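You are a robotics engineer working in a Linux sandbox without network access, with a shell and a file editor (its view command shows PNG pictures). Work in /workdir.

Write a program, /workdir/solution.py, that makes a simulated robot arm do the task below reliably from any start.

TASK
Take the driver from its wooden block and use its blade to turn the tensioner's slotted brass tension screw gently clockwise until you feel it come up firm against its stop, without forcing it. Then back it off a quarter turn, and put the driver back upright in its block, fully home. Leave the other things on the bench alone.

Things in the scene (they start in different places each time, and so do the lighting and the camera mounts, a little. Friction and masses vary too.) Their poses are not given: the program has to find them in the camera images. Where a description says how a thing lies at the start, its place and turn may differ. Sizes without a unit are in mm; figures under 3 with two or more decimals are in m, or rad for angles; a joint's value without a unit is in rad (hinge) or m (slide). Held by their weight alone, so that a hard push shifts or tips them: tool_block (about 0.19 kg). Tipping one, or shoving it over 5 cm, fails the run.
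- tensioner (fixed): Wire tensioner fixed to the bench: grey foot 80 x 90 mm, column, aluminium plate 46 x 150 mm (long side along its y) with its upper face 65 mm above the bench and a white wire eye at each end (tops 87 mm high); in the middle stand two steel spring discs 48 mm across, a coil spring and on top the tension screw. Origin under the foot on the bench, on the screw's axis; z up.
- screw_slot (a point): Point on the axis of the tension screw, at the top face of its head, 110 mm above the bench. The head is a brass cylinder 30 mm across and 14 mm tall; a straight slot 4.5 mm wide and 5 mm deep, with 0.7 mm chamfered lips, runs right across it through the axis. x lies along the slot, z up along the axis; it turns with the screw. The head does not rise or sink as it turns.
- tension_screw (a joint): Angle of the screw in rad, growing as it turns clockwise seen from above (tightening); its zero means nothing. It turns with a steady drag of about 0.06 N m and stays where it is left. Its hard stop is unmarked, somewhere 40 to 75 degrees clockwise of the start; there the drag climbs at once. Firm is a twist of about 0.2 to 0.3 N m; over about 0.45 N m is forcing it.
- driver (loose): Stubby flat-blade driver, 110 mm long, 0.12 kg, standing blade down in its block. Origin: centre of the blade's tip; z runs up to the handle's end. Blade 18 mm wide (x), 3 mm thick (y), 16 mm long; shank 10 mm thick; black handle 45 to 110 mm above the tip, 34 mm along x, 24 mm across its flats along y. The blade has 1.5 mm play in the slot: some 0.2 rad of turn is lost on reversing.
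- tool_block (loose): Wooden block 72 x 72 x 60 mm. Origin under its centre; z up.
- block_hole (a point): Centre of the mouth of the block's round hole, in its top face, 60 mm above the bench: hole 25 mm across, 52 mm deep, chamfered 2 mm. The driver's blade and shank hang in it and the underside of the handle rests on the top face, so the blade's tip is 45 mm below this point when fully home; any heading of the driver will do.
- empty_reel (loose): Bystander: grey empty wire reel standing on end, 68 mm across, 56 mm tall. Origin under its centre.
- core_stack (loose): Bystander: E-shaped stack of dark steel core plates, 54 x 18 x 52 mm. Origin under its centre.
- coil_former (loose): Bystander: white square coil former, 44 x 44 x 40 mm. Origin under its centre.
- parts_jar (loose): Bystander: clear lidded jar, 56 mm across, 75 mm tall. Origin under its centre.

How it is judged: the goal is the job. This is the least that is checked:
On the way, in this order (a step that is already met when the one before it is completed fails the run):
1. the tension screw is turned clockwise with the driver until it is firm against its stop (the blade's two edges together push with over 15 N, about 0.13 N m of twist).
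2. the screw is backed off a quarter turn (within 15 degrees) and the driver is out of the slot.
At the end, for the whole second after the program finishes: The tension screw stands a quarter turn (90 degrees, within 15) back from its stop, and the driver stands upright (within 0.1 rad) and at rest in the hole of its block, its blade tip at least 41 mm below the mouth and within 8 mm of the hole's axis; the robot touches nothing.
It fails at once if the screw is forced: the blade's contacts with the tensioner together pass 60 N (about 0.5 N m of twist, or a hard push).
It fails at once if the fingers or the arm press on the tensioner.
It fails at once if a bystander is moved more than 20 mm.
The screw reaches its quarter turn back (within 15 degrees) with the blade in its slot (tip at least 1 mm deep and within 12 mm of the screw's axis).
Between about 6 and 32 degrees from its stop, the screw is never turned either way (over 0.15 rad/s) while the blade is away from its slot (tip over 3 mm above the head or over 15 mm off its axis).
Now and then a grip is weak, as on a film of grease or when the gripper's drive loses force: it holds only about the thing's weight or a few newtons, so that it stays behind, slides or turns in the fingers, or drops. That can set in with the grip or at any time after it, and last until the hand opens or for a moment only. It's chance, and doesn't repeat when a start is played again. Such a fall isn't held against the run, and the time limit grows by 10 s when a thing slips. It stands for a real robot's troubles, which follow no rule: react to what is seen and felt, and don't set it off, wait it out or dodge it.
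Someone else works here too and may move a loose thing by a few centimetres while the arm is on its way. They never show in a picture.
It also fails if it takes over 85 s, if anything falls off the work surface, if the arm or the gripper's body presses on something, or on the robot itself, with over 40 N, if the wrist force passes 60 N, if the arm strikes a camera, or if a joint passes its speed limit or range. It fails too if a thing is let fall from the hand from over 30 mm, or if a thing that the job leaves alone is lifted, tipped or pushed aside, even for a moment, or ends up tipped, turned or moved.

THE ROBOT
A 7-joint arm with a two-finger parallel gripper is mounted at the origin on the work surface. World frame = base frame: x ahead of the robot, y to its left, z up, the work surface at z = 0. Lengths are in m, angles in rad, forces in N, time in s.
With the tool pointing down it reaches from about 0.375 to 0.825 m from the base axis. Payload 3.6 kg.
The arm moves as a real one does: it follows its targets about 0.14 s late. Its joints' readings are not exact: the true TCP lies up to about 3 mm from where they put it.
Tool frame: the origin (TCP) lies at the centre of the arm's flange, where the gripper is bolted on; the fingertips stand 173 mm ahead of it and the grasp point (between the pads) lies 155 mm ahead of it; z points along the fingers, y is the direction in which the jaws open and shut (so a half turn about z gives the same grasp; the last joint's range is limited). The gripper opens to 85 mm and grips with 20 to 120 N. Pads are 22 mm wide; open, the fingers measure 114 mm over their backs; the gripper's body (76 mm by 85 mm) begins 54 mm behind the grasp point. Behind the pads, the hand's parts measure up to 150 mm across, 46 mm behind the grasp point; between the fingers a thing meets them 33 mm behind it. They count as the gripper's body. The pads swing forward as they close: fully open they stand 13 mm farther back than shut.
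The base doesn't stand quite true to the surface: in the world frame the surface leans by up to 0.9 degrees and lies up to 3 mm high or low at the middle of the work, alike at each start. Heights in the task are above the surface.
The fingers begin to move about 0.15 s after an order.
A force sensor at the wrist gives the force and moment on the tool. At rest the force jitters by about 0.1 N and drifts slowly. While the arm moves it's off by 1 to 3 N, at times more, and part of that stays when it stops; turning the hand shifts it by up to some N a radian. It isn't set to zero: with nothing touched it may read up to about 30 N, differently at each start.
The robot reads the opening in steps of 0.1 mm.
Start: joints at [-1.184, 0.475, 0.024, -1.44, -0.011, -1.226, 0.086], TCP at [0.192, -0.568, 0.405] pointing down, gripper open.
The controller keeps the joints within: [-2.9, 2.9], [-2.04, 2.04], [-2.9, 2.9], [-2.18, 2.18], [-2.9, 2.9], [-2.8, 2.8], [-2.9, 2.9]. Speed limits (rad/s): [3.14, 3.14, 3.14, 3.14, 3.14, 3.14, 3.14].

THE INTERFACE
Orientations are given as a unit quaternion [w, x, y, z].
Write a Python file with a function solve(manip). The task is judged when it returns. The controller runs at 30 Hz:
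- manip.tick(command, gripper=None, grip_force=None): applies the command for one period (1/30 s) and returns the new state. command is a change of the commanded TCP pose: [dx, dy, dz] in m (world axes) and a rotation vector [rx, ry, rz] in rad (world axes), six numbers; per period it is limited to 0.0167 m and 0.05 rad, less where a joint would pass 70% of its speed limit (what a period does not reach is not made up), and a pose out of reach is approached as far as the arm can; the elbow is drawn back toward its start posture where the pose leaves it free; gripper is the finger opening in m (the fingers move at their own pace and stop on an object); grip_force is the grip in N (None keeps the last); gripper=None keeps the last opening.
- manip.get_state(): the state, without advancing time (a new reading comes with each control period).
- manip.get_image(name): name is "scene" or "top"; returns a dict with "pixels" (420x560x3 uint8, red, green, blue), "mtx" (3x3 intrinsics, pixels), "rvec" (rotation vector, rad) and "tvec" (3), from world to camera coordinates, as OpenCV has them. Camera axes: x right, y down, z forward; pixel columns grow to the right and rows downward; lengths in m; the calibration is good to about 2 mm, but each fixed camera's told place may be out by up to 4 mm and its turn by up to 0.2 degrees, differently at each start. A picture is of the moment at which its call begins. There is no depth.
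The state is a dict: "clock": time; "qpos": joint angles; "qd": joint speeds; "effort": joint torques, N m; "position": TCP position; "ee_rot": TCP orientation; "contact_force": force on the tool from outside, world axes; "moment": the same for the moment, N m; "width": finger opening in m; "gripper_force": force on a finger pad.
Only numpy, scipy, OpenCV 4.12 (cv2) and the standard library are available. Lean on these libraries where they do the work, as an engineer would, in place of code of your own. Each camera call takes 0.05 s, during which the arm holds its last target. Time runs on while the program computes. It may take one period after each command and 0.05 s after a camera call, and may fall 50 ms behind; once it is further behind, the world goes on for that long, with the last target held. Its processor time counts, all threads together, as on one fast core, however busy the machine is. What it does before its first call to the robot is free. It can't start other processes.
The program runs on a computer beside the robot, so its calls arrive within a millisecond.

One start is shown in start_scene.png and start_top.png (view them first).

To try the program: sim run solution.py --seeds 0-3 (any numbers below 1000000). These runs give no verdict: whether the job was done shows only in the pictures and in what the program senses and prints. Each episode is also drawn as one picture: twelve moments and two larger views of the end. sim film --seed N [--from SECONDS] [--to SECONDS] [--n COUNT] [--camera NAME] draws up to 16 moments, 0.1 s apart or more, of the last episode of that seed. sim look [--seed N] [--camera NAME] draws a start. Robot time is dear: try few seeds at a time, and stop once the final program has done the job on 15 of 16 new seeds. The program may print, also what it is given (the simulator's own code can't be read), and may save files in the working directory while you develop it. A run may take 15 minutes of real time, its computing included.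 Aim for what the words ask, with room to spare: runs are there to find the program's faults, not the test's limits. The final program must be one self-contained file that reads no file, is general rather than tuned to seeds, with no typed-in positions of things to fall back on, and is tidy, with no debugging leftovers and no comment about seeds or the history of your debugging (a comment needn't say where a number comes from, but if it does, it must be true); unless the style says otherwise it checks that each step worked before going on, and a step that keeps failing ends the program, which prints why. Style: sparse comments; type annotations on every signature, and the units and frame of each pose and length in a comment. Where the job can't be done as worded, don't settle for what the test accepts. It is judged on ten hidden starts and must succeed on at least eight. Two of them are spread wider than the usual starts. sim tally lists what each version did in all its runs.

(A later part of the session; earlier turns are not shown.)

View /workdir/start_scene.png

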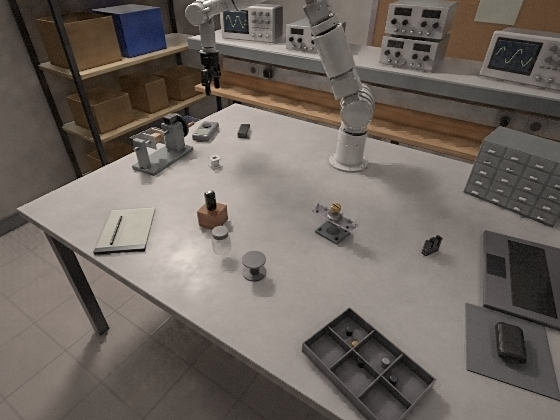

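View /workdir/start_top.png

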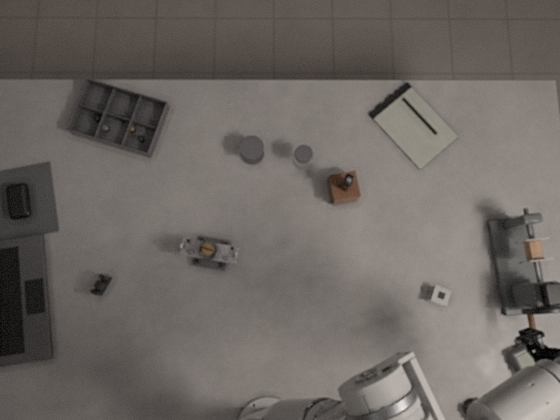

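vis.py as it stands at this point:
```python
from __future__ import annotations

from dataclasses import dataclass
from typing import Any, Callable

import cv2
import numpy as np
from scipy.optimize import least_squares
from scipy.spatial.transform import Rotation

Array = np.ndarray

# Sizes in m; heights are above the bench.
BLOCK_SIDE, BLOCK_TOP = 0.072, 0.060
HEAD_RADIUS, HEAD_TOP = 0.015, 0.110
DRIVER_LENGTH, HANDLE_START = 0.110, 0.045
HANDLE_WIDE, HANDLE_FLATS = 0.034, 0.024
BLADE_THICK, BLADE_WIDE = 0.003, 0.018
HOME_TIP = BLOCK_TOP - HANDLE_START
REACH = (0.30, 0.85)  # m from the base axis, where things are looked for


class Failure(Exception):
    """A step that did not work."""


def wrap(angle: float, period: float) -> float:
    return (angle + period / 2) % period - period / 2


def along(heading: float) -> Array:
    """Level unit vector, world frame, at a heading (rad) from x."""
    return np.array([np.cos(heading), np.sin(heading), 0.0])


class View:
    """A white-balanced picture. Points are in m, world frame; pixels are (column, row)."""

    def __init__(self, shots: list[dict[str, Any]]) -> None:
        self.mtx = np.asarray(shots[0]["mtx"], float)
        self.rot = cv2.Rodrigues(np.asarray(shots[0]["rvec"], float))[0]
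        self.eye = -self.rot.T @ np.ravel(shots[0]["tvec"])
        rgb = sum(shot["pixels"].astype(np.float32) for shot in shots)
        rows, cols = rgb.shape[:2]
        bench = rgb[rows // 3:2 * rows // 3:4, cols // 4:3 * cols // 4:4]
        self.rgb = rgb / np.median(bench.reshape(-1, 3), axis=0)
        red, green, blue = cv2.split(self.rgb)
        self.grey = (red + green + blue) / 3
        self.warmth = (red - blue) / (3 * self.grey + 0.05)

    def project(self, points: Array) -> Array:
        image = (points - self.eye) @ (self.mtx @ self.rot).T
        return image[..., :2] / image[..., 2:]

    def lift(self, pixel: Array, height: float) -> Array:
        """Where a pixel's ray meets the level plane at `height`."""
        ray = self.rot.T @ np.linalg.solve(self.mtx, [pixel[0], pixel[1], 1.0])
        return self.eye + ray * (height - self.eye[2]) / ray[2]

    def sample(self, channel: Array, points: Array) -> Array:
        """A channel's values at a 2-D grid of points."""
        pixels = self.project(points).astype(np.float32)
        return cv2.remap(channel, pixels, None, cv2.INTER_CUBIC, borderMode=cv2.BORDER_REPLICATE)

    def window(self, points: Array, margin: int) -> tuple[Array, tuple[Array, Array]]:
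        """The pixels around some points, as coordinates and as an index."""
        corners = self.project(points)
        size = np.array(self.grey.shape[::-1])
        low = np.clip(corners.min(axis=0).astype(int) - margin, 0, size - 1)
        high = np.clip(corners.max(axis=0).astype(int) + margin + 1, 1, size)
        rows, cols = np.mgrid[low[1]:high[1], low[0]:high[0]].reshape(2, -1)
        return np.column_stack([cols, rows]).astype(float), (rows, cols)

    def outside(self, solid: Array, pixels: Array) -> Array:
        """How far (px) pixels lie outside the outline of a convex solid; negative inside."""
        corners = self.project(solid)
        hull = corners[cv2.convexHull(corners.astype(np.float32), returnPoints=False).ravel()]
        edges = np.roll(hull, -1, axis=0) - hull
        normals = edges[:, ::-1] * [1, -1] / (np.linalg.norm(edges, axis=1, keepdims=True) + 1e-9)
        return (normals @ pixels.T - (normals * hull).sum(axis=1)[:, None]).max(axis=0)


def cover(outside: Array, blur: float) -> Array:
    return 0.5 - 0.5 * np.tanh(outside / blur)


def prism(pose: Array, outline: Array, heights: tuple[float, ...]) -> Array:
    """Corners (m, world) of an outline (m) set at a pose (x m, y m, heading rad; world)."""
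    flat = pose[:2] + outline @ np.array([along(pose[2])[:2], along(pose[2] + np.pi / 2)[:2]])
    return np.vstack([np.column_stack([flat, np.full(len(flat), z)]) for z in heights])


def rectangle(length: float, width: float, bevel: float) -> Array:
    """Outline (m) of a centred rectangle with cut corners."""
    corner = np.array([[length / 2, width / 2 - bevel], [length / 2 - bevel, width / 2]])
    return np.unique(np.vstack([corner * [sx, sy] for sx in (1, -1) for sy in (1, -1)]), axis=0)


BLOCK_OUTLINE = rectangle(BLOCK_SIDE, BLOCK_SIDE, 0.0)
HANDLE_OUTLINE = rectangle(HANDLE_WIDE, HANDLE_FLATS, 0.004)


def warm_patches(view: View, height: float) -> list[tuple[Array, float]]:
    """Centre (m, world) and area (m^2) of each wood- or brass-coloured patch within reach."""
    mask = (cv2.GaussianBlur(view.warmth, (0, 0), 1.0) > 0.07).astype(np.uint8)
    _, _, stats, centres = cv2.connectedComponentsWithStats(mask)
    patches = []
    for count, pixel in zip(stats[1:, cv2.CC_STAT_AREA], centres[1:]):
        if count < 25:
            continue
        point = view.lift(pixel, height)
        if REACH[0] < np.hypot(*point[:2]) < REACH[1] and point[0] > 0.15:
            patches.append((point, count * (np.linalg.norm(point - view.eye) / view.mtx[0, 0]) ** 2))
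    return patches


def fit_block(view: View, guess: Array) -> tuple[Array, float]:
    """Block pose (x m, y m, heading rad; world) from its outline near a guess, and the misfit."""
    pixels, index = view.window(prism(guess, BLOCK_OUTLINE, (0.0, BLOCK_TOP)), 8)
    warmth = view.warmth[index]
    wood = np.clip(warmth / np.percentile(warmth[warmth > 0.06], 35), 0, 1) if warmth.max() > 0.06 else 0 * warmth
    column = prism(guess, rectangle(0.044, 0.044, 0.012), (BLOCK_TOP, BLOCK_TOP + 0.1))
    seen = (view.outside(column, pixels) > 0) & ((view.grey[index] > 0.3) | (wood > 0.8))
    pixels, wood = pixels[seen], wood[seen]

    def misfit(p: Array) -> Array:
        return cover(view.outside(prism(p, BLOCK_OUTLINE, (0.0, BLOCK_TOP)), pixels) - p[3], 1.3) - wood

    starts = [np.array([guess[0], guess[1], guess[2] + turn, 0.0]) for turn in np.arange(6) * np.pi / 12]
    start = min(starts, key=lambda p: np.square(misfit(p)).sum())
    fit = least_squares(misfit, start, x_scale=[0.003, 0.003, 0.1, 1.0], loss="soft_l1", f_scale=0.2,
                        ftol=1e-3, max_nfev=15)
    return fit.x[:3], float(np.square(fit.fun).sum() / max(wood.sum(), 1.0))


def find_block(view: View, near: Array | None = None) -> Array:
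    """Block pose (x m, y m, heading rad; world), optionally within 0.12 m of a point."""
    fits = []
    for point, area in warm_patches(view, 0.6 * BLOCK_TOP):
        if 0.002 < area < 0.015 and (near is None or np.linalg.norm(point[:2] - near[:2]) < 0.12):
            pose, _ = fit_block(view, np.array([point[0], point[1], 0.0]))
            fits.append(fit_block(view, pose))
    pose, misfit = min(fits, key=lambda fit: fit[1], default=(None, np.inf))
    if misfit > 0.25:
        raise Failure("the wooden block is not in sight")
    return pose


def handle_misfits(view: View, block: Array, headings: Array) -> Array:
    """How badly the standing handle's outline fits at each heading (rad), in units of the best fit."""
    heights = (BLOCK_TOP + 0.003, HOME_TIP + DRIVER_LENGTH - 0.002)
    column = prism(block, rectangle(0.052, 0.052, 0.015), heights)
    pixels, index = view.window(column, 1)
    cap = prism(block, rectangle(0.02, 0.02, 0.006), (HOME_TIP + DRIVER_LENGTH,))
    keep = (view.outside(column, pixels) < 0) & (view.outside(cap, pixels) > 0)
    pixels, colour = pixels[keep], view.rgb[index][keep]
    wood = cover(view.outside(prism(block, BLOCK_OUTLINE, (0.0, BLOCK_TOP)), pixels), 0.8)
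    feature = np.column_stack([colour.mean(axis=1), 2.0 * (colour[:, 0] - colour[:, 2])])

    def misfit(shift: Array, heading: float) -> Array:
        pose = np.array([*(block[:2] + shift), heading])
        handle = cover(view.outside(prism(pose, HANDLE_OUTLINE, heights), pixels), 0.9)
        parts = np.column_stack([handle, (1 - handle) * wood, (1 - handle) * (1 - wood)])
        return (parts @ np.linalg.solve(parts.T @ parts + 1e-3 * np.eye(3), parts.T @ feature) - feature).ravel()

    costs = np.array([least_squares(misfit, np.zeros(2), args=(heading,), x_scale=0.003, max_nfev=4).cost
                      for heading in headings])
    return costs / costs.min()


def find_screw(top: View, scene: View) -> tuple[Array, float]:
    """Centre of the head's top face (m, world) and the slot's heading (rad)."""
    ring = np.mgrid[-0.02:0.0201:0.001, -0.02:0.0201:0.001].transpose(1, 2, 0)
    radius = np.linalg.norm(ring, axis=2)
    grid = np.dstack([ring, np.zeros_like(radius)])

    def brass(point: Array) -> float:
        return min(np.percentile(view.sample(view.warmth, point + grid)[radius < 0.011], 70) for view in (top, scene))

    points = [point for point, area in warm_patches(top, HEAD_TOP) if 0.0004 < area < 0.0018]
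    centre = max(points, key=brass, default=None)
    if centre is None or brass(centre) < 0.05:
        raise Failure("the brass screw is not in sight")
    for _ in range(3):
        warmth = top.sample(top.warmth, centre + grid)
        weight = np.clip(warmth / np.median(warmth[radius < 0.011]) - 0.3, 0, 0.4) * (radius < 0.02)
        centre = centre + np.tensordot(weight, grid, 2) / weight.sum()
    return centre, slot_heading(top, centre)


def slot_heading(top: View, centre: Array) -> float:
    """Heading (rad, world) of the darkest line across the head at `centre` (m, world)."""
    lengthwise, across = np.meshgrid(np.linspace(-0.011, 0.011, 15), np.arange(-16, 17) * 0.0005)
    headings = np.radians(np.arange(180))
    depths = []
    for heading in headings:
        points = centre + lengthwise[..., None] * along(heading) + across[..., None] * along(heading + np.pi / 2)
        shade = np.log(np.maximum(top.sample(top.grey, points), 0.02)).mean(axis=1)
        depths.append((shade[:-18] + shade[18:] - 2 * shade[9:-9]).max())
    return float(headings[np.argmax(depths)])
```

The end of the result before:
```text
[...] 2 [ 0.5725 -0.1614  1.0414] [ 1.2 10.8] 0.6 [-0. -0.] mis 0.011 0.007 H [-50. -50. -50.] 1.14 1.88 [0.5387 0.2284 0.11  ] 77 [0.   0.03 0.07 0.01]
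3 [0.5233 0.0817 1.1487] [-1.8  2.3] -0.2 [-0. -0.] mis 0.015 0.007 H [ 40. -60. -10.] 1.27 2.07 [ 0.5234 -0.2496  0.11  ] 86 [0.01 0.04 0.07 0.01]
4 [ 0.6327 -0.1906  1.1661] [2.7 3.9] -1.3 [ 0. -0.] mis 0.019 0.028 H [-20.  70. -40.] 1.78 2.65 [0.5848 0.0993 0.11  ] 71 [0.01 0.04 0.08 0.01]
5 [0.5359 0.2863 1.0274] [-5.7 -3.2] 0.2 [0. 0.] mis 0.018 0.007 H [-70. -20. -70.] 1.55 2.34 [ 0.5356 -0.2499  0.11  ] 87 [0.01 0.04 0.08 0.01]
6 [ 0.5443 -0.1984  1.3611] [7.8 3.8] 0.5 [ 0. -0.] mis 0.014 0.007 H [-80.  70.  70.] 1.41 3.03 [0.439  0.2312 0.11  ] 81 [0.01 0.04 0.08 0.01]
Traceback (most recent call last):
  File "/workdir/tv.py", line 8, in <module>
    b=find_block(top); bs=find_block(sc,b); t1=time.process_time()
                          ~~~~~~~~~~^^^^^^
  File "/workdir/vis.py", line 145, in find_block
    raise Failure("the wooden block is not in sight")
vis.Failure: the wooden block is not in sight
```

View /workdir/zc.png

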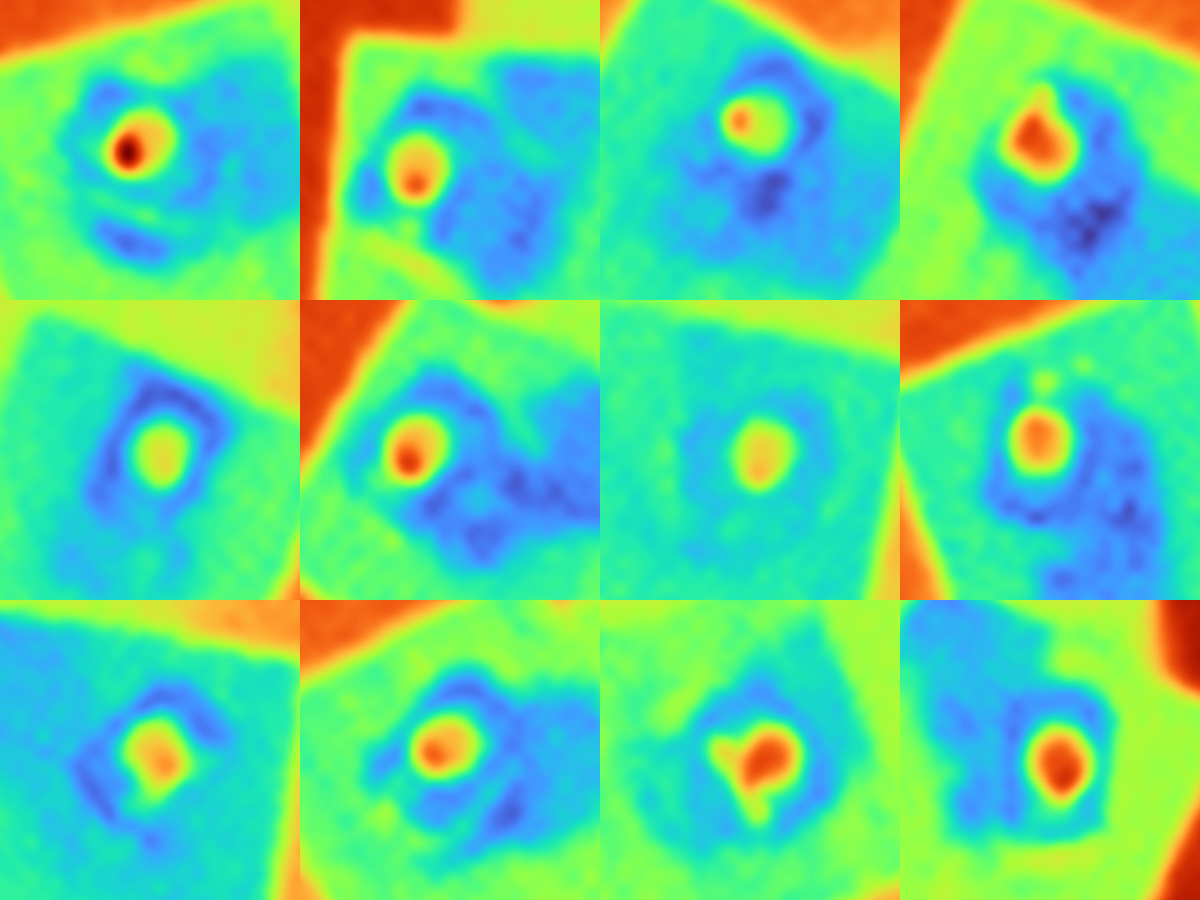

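```bash
cd /workdir; python3 - <<'E'
from vis import *
import pickle
for i in (7,8,10):
    d=pickle.load(open(f'data/g{i}.pkl','rb'))[1]
    top,sc=View(d['top']),View(d['scene'])
    print(find_block(top))
    for p,a in warm_patches(sc,.036):
        q,m=fit_block(sc,np.r_[p[:2],0]); print(p,a,q,m,fit_block(sc,q))
E
```

```text
[ 0.4606831  -0.72766866  0.10922347]
[ 0.5064325  -0.26417572  0.036     ] 0.0009647383894513547 [ 0.50709699 -0.26508215  0.91058902] 0.05583625768309705 (array([ 0.50791302, -0.26413505,  2.51058454]), 0.05580487838367548)
[0.48850834 0.19970886 0.036     ] 0.006082372667362505 [0.47685428 0.19403025 0.39989836] 0.0059388361615484355 (array([0.47686083, 0.19404791, 0.40160239]), 0.005408650092778917)
[ 0.55709917 -0.1350213   1.41661117]
[ 0.58289515 -0.11257924  0.036     ] 0.0037936372536876237 [ 0.5620593  -0.12964779  1.4130993 ] 0.01174601515938928 (array([ 0.56212885, -0.12960509,  1.41394638]), 0.016139517231193123)
[0.31820761 0.33136539 0.036     ] 0.0009078286860863108 [0.30706642 0.32662057 0.31319624] 0.047585220114521966 (array([0.31137183, 0.32940942, 1.4488909 ]), 0.036114296940688635)
[ 0.43772802 -0.30849092  0.40980024]
[ 0.45438192 -0.29188489  0.036     ] 0.0058887755946906645 [ 0.44338373 -0.30110086  0.4202227 ] 0.009680237781227457 (array([ 0.44340739, -0.30108677,  0.42001378]), 0.00873563452811719)
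[0.49632872 0.13379167 0.036     ] 0.0008534433702530093 [0.49185872 0.13035738 0.7202615 ] 0.027315455064426952 (array([0.49026976, 0.12982729, 2.25430558]), 0.026541060503267124)
```

```bash
cd /workdir; python3 - <<'E'
s=open('vis.py').read()
s=s.replace("return fit.x[:3], float(np.square(fit.fun).sum() / max(wood.sum(), 1.0))","return fit.x[:3], float(np.square(fit.fun).sum() / max(wood.sum(), 1.0) + 0.03 * fit.x[3] ** 2)")
s=s.replace("REACH = (0.30, 0.85)","REACH = (0.30, 0.83)")
open('vis.py','w').write(s)
E
OMP_NUM_THREADS=1 python3 tv.py
```

View /workdir/zc.png

```text
0 [ 0.5587 -0.0186  0.2806] [-11.6  -3. ] 0.7 [0.1 0. ] mis 0.014 0.01 H [80. 50. 60.] 1.73 2.12 [0.5252 0.154  0.11  ] 56 [0.01 0.03 0.07 0.01]
1 [0.5683 0.3418 1.4531] [ 0.7 -9.3] 1.8 [ 0. -0.] mis 0.012 0.015 H [-30. -20. -20.] 1.53 2.74 [ 0.501  -0.1839  0.11  ] 100 [0.01 0.03 0.08 0.01]
2 [ 0.5725 -0.1614  1.0414] [ 1.2 10.8] 0.6 [-0. -0.] mis 0.011 0.012 H [-50. -50. -50.] 1.14 1.88 [0.5387 0.2284 0.11  ] 77 [0.01 0.03 0.08 0.02]
3 [0.5233 0.0817 1.1487] [-1.8  2.3] -0.2 [-0. -0.] mis 0.018 0.009 H [ 40. -60. -10.] 1.27 2.07 [ 0.5234 -0.2496  0.11  ] 86 [0.01 0.03 0.08 0.02]
4 [ 0.6327 -0.1906  1.1661] [2.7 3.9] -1.3 [ 0. -0.] mis 0.019 0.034 H [-20.  70. -40.] 1.78 2.65 [0.5848 0.0993 0.11  ] 71 [0.01 0.03 0.08 0.02]
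5 [0.5359 0.2863 1.0274] [-5.7 -3.2] 0.2 [0. 0.] mis 0.018 0.008 H [-70. -20. -70.] 1.55 2.34 [ 0.5356 -0.2499  0.11  ] 87 [0.01 0.03 0.08 0.01]
6 [ 0.5443 -0.1984  1.3611] [7.8 3.8] 0.5 [ 0. -0.] mis 0.014 0.01 H [-80.  70.  70.] 1.41 3.03 [0.439  0.2312 0.11  ] 81 [0.01 0.03 0.08 0.01]
7 [0.4827 0.1941 0.3702] [-5.8 -0.1] 1.8 [ 0. -0.] mis 0.028 0.007 H [10.  0.  0.] 1.54 2.7 [ 0.5721 -0.2012  0.11  ] 73 [0.01 0.03 0.07 0.01]
8 [ 0.5571 -0.135   1.4166] [5.  5.4] -0.2 [-0.1  0. ] mis 0.023 0.024 H [-60. -50. -50.] 1.24 3.23 [0.4136 0.345  0.11  ] 105 [0.01 0.03 0.07 0.01]
9 [0.5181 0.0357 0.5104] [-6.8  2.2] -0.4 [-0.1  0. ] mis 0.019 0.014 H [-90. -60. -60.] 1.91 2.09 [ 0.6601 -0.2005  0.11  ] 115 [0.01 0.03 0.07 0.01]
10 [ 0.4377 -0.3085  0.4098] [5.7 7.4] 0.6 [ 0.1 -0. ] mis 0.022 0.009 H [-40.  40.  40.] 1.4 1.66 [0.5666 0.1606 0.11  ] 60 [0.01 0.02 0.07 0.01]
11 [ 0.4573 -0.1951  1.1259] [8.1 2. ] -0.7 [-0. -0.] mis 0.014 0.016 H [10. 20. 20.] 1.92 2.76 [0.4209 0.2641 0.11  ] 73 [0.01 0.02 0.07 0.01]
```

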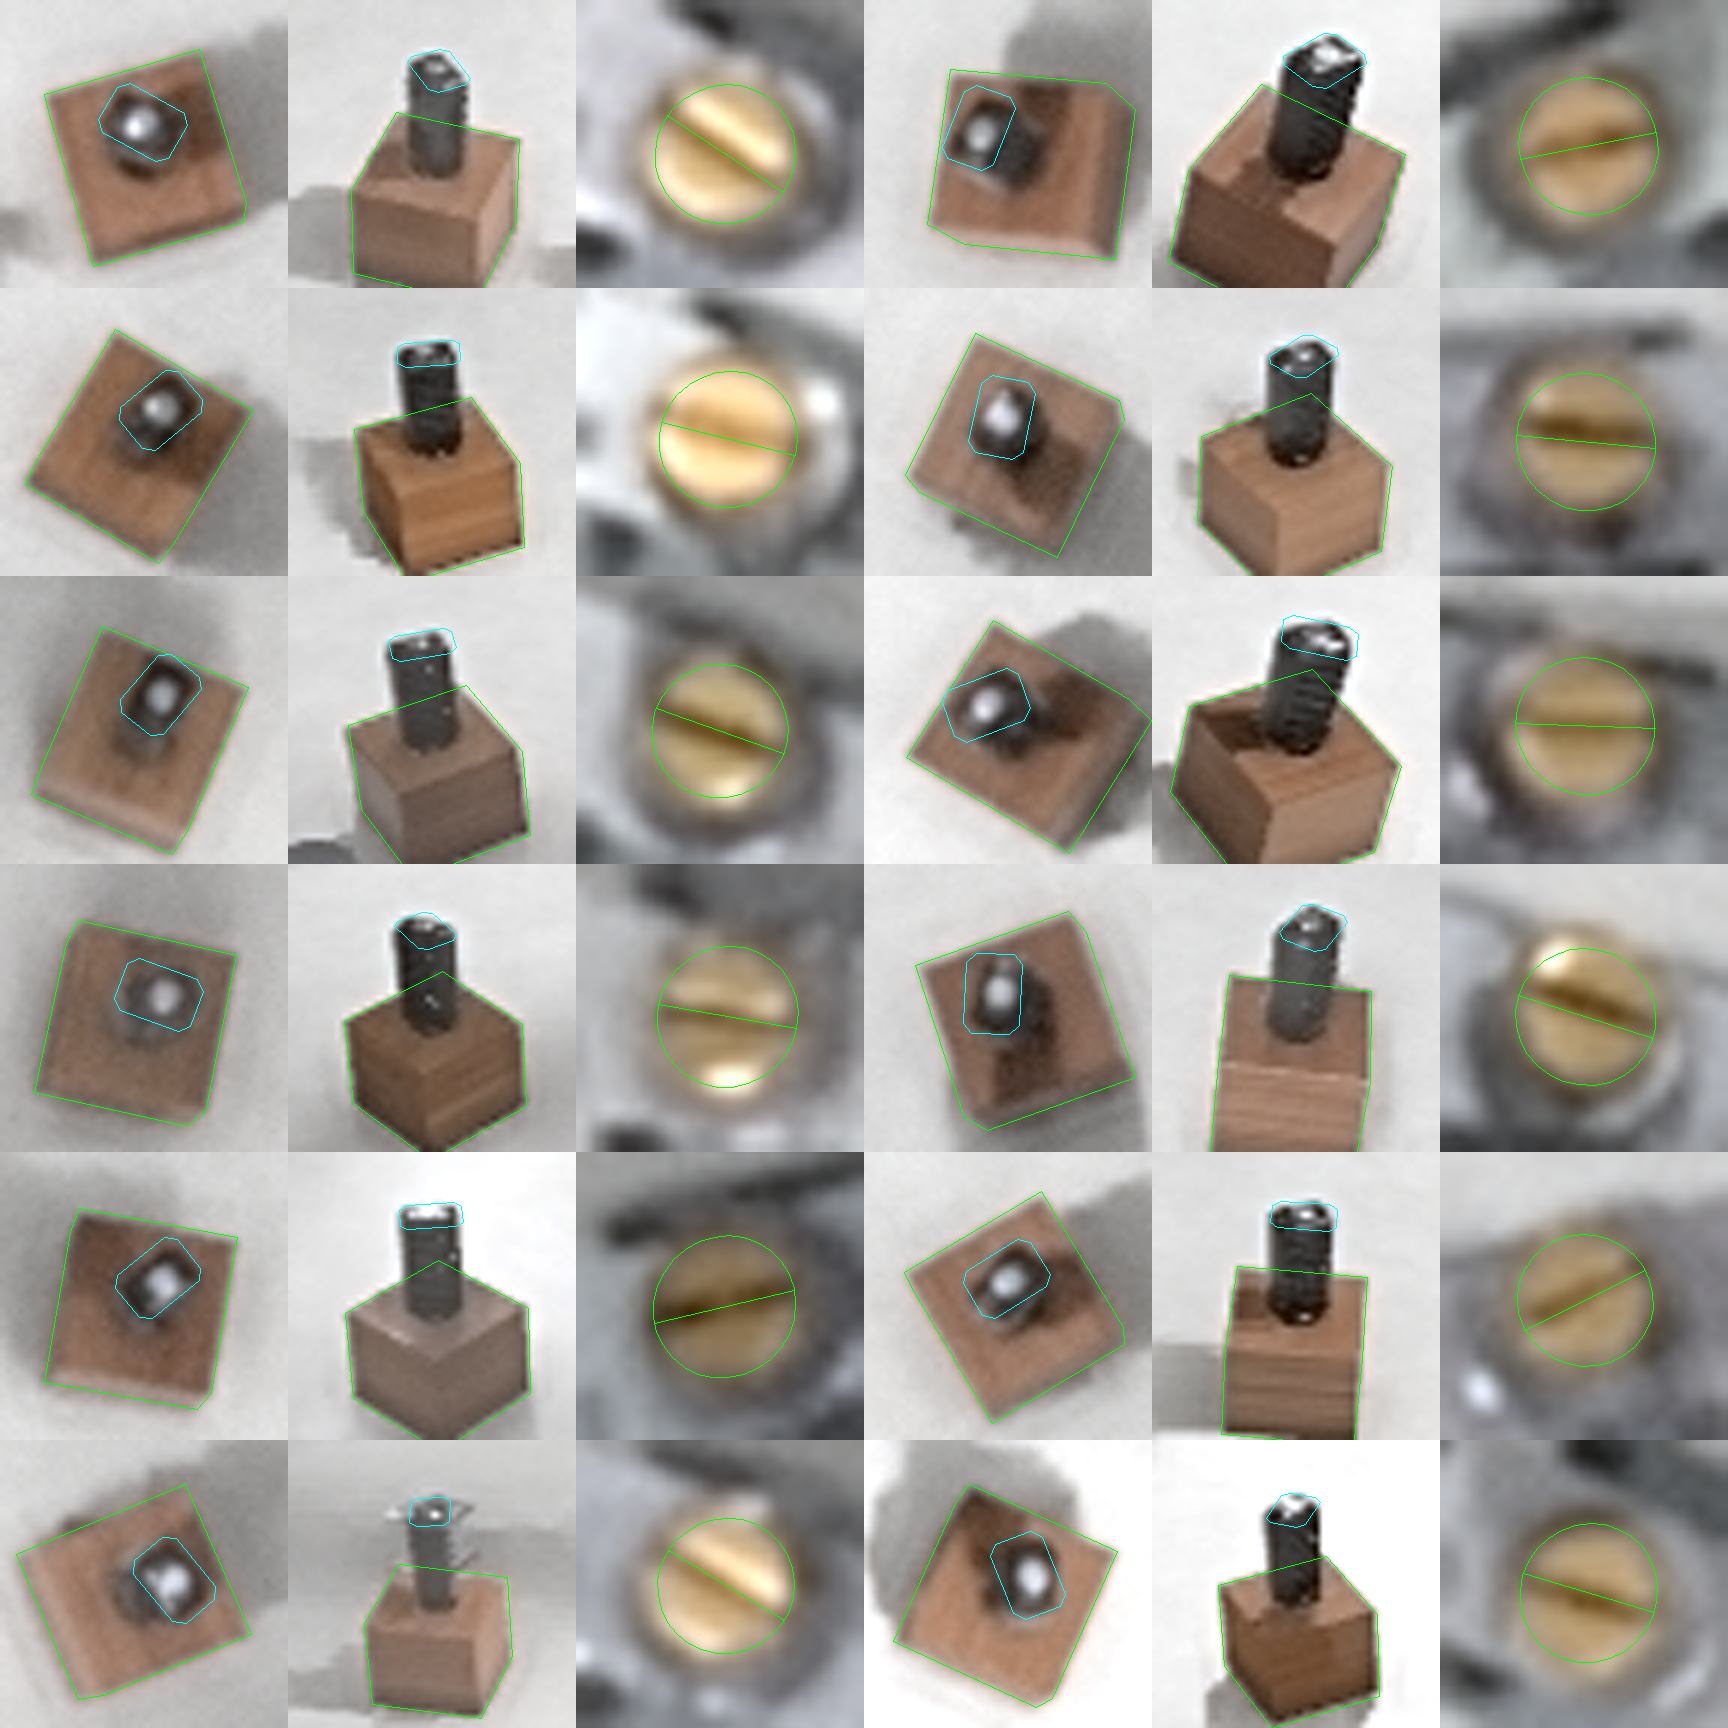

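```bash
cd /workdir; cat > exp1_body.py <<'E'

import pickle
DT=1/30
def down(h): return Rotation.from_euler('z',h)*Rotation.from_euler('x',np.pi)
class Arm:
    def __init__(s,m):
        s.m=m; s.st=m.get_state(); s.pos=s.st['position'].copy(); s.rot=s.mrot(); s.log=[]; s.tag=''
    def mrot(s): return Rotation.from_quat(np.roll(s.st['ee_rot'],-1))
    def step(s,p=None,r=None,**k):
        p=s.pos if p is None else p; r=s.rot if r is None else r
        s.st=s.m.tick(np.r_[p-s.pos,(r*s.rot.inv()).as_rotvec()],**k); s.pos=p.copy(); s.rot=r
        s.log.append(dict(s.st,cmd=p.copy(),crot=r.as_quat(),tag=s.tag))
    def wait(s,t,**k):
        for _ in range(round(t/DT)): s.step(**k)
    def move(s,p,r,v=.35,w=1.2):
        p0,r0=s.pos,s.rot; rv=(r*r0.inv()).as_rotvec(); d=np.linalg.norm(p-p0)
        n=int(max(1.6*d/v,1.6*np.linalg.norm(rv)/w,np.sqrt(6*d/1.0),.1)/DT)+1
        for i in range(1,n+1):
            u=.5-.5*np.cos(np.pi*i/n); s.step(p0+(p-p0)*u,Rotation.from_rotvec(rv*u)*r0)
    def touch(s,d,v,f,mx):
        s.wait(.4); f0=np.mean([l['contact_force'] for l in s.log[-4:]],0); p0=s.pos
        while np.linalg.norm(s.pos-p0)<mx:
            s.step(s.pos+d*v*DT)
            if -(s.st['contact_force']-f0)@d>f: break
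        s.wait(.6); return s.st['position'].copy()
def solve(m):
    a=Arm(m); Z=np.array([0,0,1.]); ims=[]
    top=View([m.get_image('top') for _ in range(3)]); sc=View([m.get_image('scene') for _ in range(2)])
    b=find_block(top); bs=find_block(sc,b); H=np.radians(np.arange(-90,90,10))
    h=H[(handle_misfits(top,b,H)*handle_misfits(sc,bs,H)).argmin()]
    s,sh=find_screw(top,sc); print(b,h,s,sh)
    try:
        a.tag='go'; a.move(np.r_[b[:2],.33],down(h)); a.wait(.5)
        ims.append(m.get_image('scene')); b2=find_block(View(ims[-1:]),b); print('moved',b2-bs); b[:2]+=(b2-bs)[:2]
        a.tag='down'; a.move(np.r_[b[:2],.33],down(h)); a.move(np.r_[b[:2],.255],down(h),.1); a.wait(.3); ims.append(m.get_image('scene'))
        a.tag='close'; a.wait(1.5,gripper=0,grip_force=60); print('w',a.st['width']); ims.append(m.get_image('scene'))
        a.tag='lift'; a.move(np.r_[b[:2],.39],down(h),.1); a.wait(.5); ims.append(m.get_image('scene'))
        if abs(a.st['width']-.024)>.002: return
        hh=wrap(sh+np.pi/2,np.pi)
        a.tag='over'; a.move(np.r_[s[:2],.39],down(hh)); a.move(np.r_[s[:2],.365],down(hh)); a.wait(.3); ims.append(m.get_image('scene'))
        a.tag='top'; p=a.touch(-Z,.008,3,.03); print('top',p); ims.append(m.get_image('scene'))
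        for hd,sg in((hh,1),(hh,-1),(sh,1),(sh,-1)):
            n=sg*along(hd+np.pi/2); q=np.r_[s[:2],p[2]]+.027*n
            a.tag='mv'; a.move(np.r_[a.pos[:2],p[2]+.005],a.rot); a.move(q+.005*Z,down(hd)); a.move(q-.007*Z,down(hd))
            a.tag='side'; c=a.touch(-n,.008,2,.022); print('side',(c-s)@n); a.tag='mv'; a.move(a.pos+.004*n,a.rot)
        a.move(np.r_[a.pos[:2],.4],a.rot)
        a.tag='show'; a.move(np.array([.68,.27,.62]),down(0))
        for t in np.radians([0,-30,-60,-90]): a.move(a.pos,down(t)); a.wait(.4); ims.append(m.get_image('scene'))
    finally:
        pickle.dump((a.log,ims),open('/workdir/data/e1_%d.pkl'%(b[0]*1e4),'wb'))
E
cat vis.py exp1_body.py > exp1.py; sim run exp1.py --seeds 0-1; ls data pics
```

```text
seed 0: ran (40.05 s, 0.07 s of it while the program computed)
  peaks (forces smoothed over 0.04 s; joint_speed as a share of its limit): {'wrist_N': 24.44, 'joint_speed': 0.65}
  printed:
    [ 0.5587364  -0.01856516  0.28019685] 1.0471975511965976 [0.52513361 0.15400214 0.11      ] 0.9773843811168246
    moved [ 1.92496856e-04  1.45583656e-05 -4.29011483e-03]
    w 0.023895
    top [0.52214606 0.15322103 0.35473751]
    side 0.012377952663193591
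    side 0.01760627205676769
    side 0.016143729371293027
    side 0.014214644901698688
seed 1: ran (44.86 s, 0.07 s of it while the program computed)
  peaks (forces smoothed over 0.04 s; joint_speed as a share of its limit): {'wrist_N': 8.71, 'joint_speed': 0.62}
  printed:
    [0.56830477 0.34172897 1.45272319] -0.3490658503988659 [ 0.50088353 -0.18383078  0.11      ] 1.7627825445142729
    moved [ 4.40607195e-05 -4.20102191e-05 -1.02860153e-03]
    w 0.024165
    top [ 0.49753677 -0.18475162  0.34501875]
    side 0.005662600938252359
    side 0.023420781204903228
    side 0.010060869585468772
    side 0.013529764280399854
seed 0 drawn, picture: /workdir/pics/film_16_0.png
seed 1 drawn, picture: /workdir/pics/film_16_1.png
2 run
data:
e1_5589.pkl
e1_5683.pkl
g0.pkl
g1.pkl
g10.pkl
g11.pkl
g2.pkl
g3.pkl
g4.pkl
g5.pkl
g6.pkl
g7.pkl
g8.pkl
g9.pkl

pics:
film_16_0.png
film_16_1.png
look_1.png
look_2.png
```

```bash
cd /workdir; cat > pl.py <<'E'
import pickle,sys,numpy as np,cv2
from scipy.spatial.transform import Rotation as Ro
def plot(log,t0,t1,out,extra=None):
    L=[l for l in log if t0<=l['clock']<=t1]; t=np.array([l['clock'] for l in L]); g=lambda k:np.array([l[k] for l in L])
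    R=Ro.from_quat(np.roll(g('ee_rot'),-1,1)); er=(R*Ro.from_quat(g('crot')).inv()).as_rotvec()
    rows=[('pos-cmd mm',np.clip((g('position')-g('cmd'))*1e3,-8,8)),('rot err mrad',np.clip(er*1e3,-60,60)),('F',g('contact_force')-g('contact_force')[0]),('Mxy',(g('moment')-g('moment')[0])[:,:2]),('Mz',(g('moment')-g('moment')[0])[:,2:]),('width',g('width')[:,None]*1e3),('gf',g('gripper_force')[:,None]),('q7',g('qpos')[:,6:])]
    W,Hh=1800,190; im=np.full((Hh*len(rows),W,3),255,np.uint8); X=(t-t[0])/(t[-1]-t[0])*(W-90)+80
    for k,(n,y) in enumerate(rows):
        lo,hi=y.min(),y.max()+1e-9; f=lambda v:k*Hh+Hh-10-(v-lo)/(hi-lo)*(Hh-25)
        for v in np.linspace(lo,hi,5): cv2.line(im,(80,int(f(v))),(W,int(f(v))),(225,)*3); cv2.putText(im,'%.3g'%v,(2,int(f(v))+4),0,.45,(0,0,0))
        for j in range(y.shape[1]): cv2.polylines(im,[np.c_[X,f(y[:,j])].astype(np.int32)],0,[(0,0,255),(0,150,0),(255,0,0)][j],1,cv2.LINE_AA)
        cv2.putText(im,n,(90,k*Hh+14),0,.5,(0,0,0))
    c=0
    for i in range(len(L)):
        if i==0 or L[i]['tag']!=L[i-1]['tag']: c+=1; cv2.line(im,(int(X[i]),0),(int(X[i]),im.shape[0]),(200,200,200)); cv2.putText(im,'%s %.1f'%(L[i]['tag'],t[i]),(int(X[i]),Hh*5+30+14*(c%6)),0,.4,(0,0,0))
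    cv2.imwrite(out,im)
if __name__=='__main__': plot(pickle.load(open(sys.argv[1],'rb'))[0],float(sys.argv[2]),float(sys.argv[3]),'pl.png')
E
python3 pl.py data/e1_5683.pkl 0 36; cp pl.png pl1.png; python3 pl.py data/e1_5589.pkl 0 36
```

View /workdir/pl.png

View /workdir/pl1.png

View /workdir/pics/film_16_1.png

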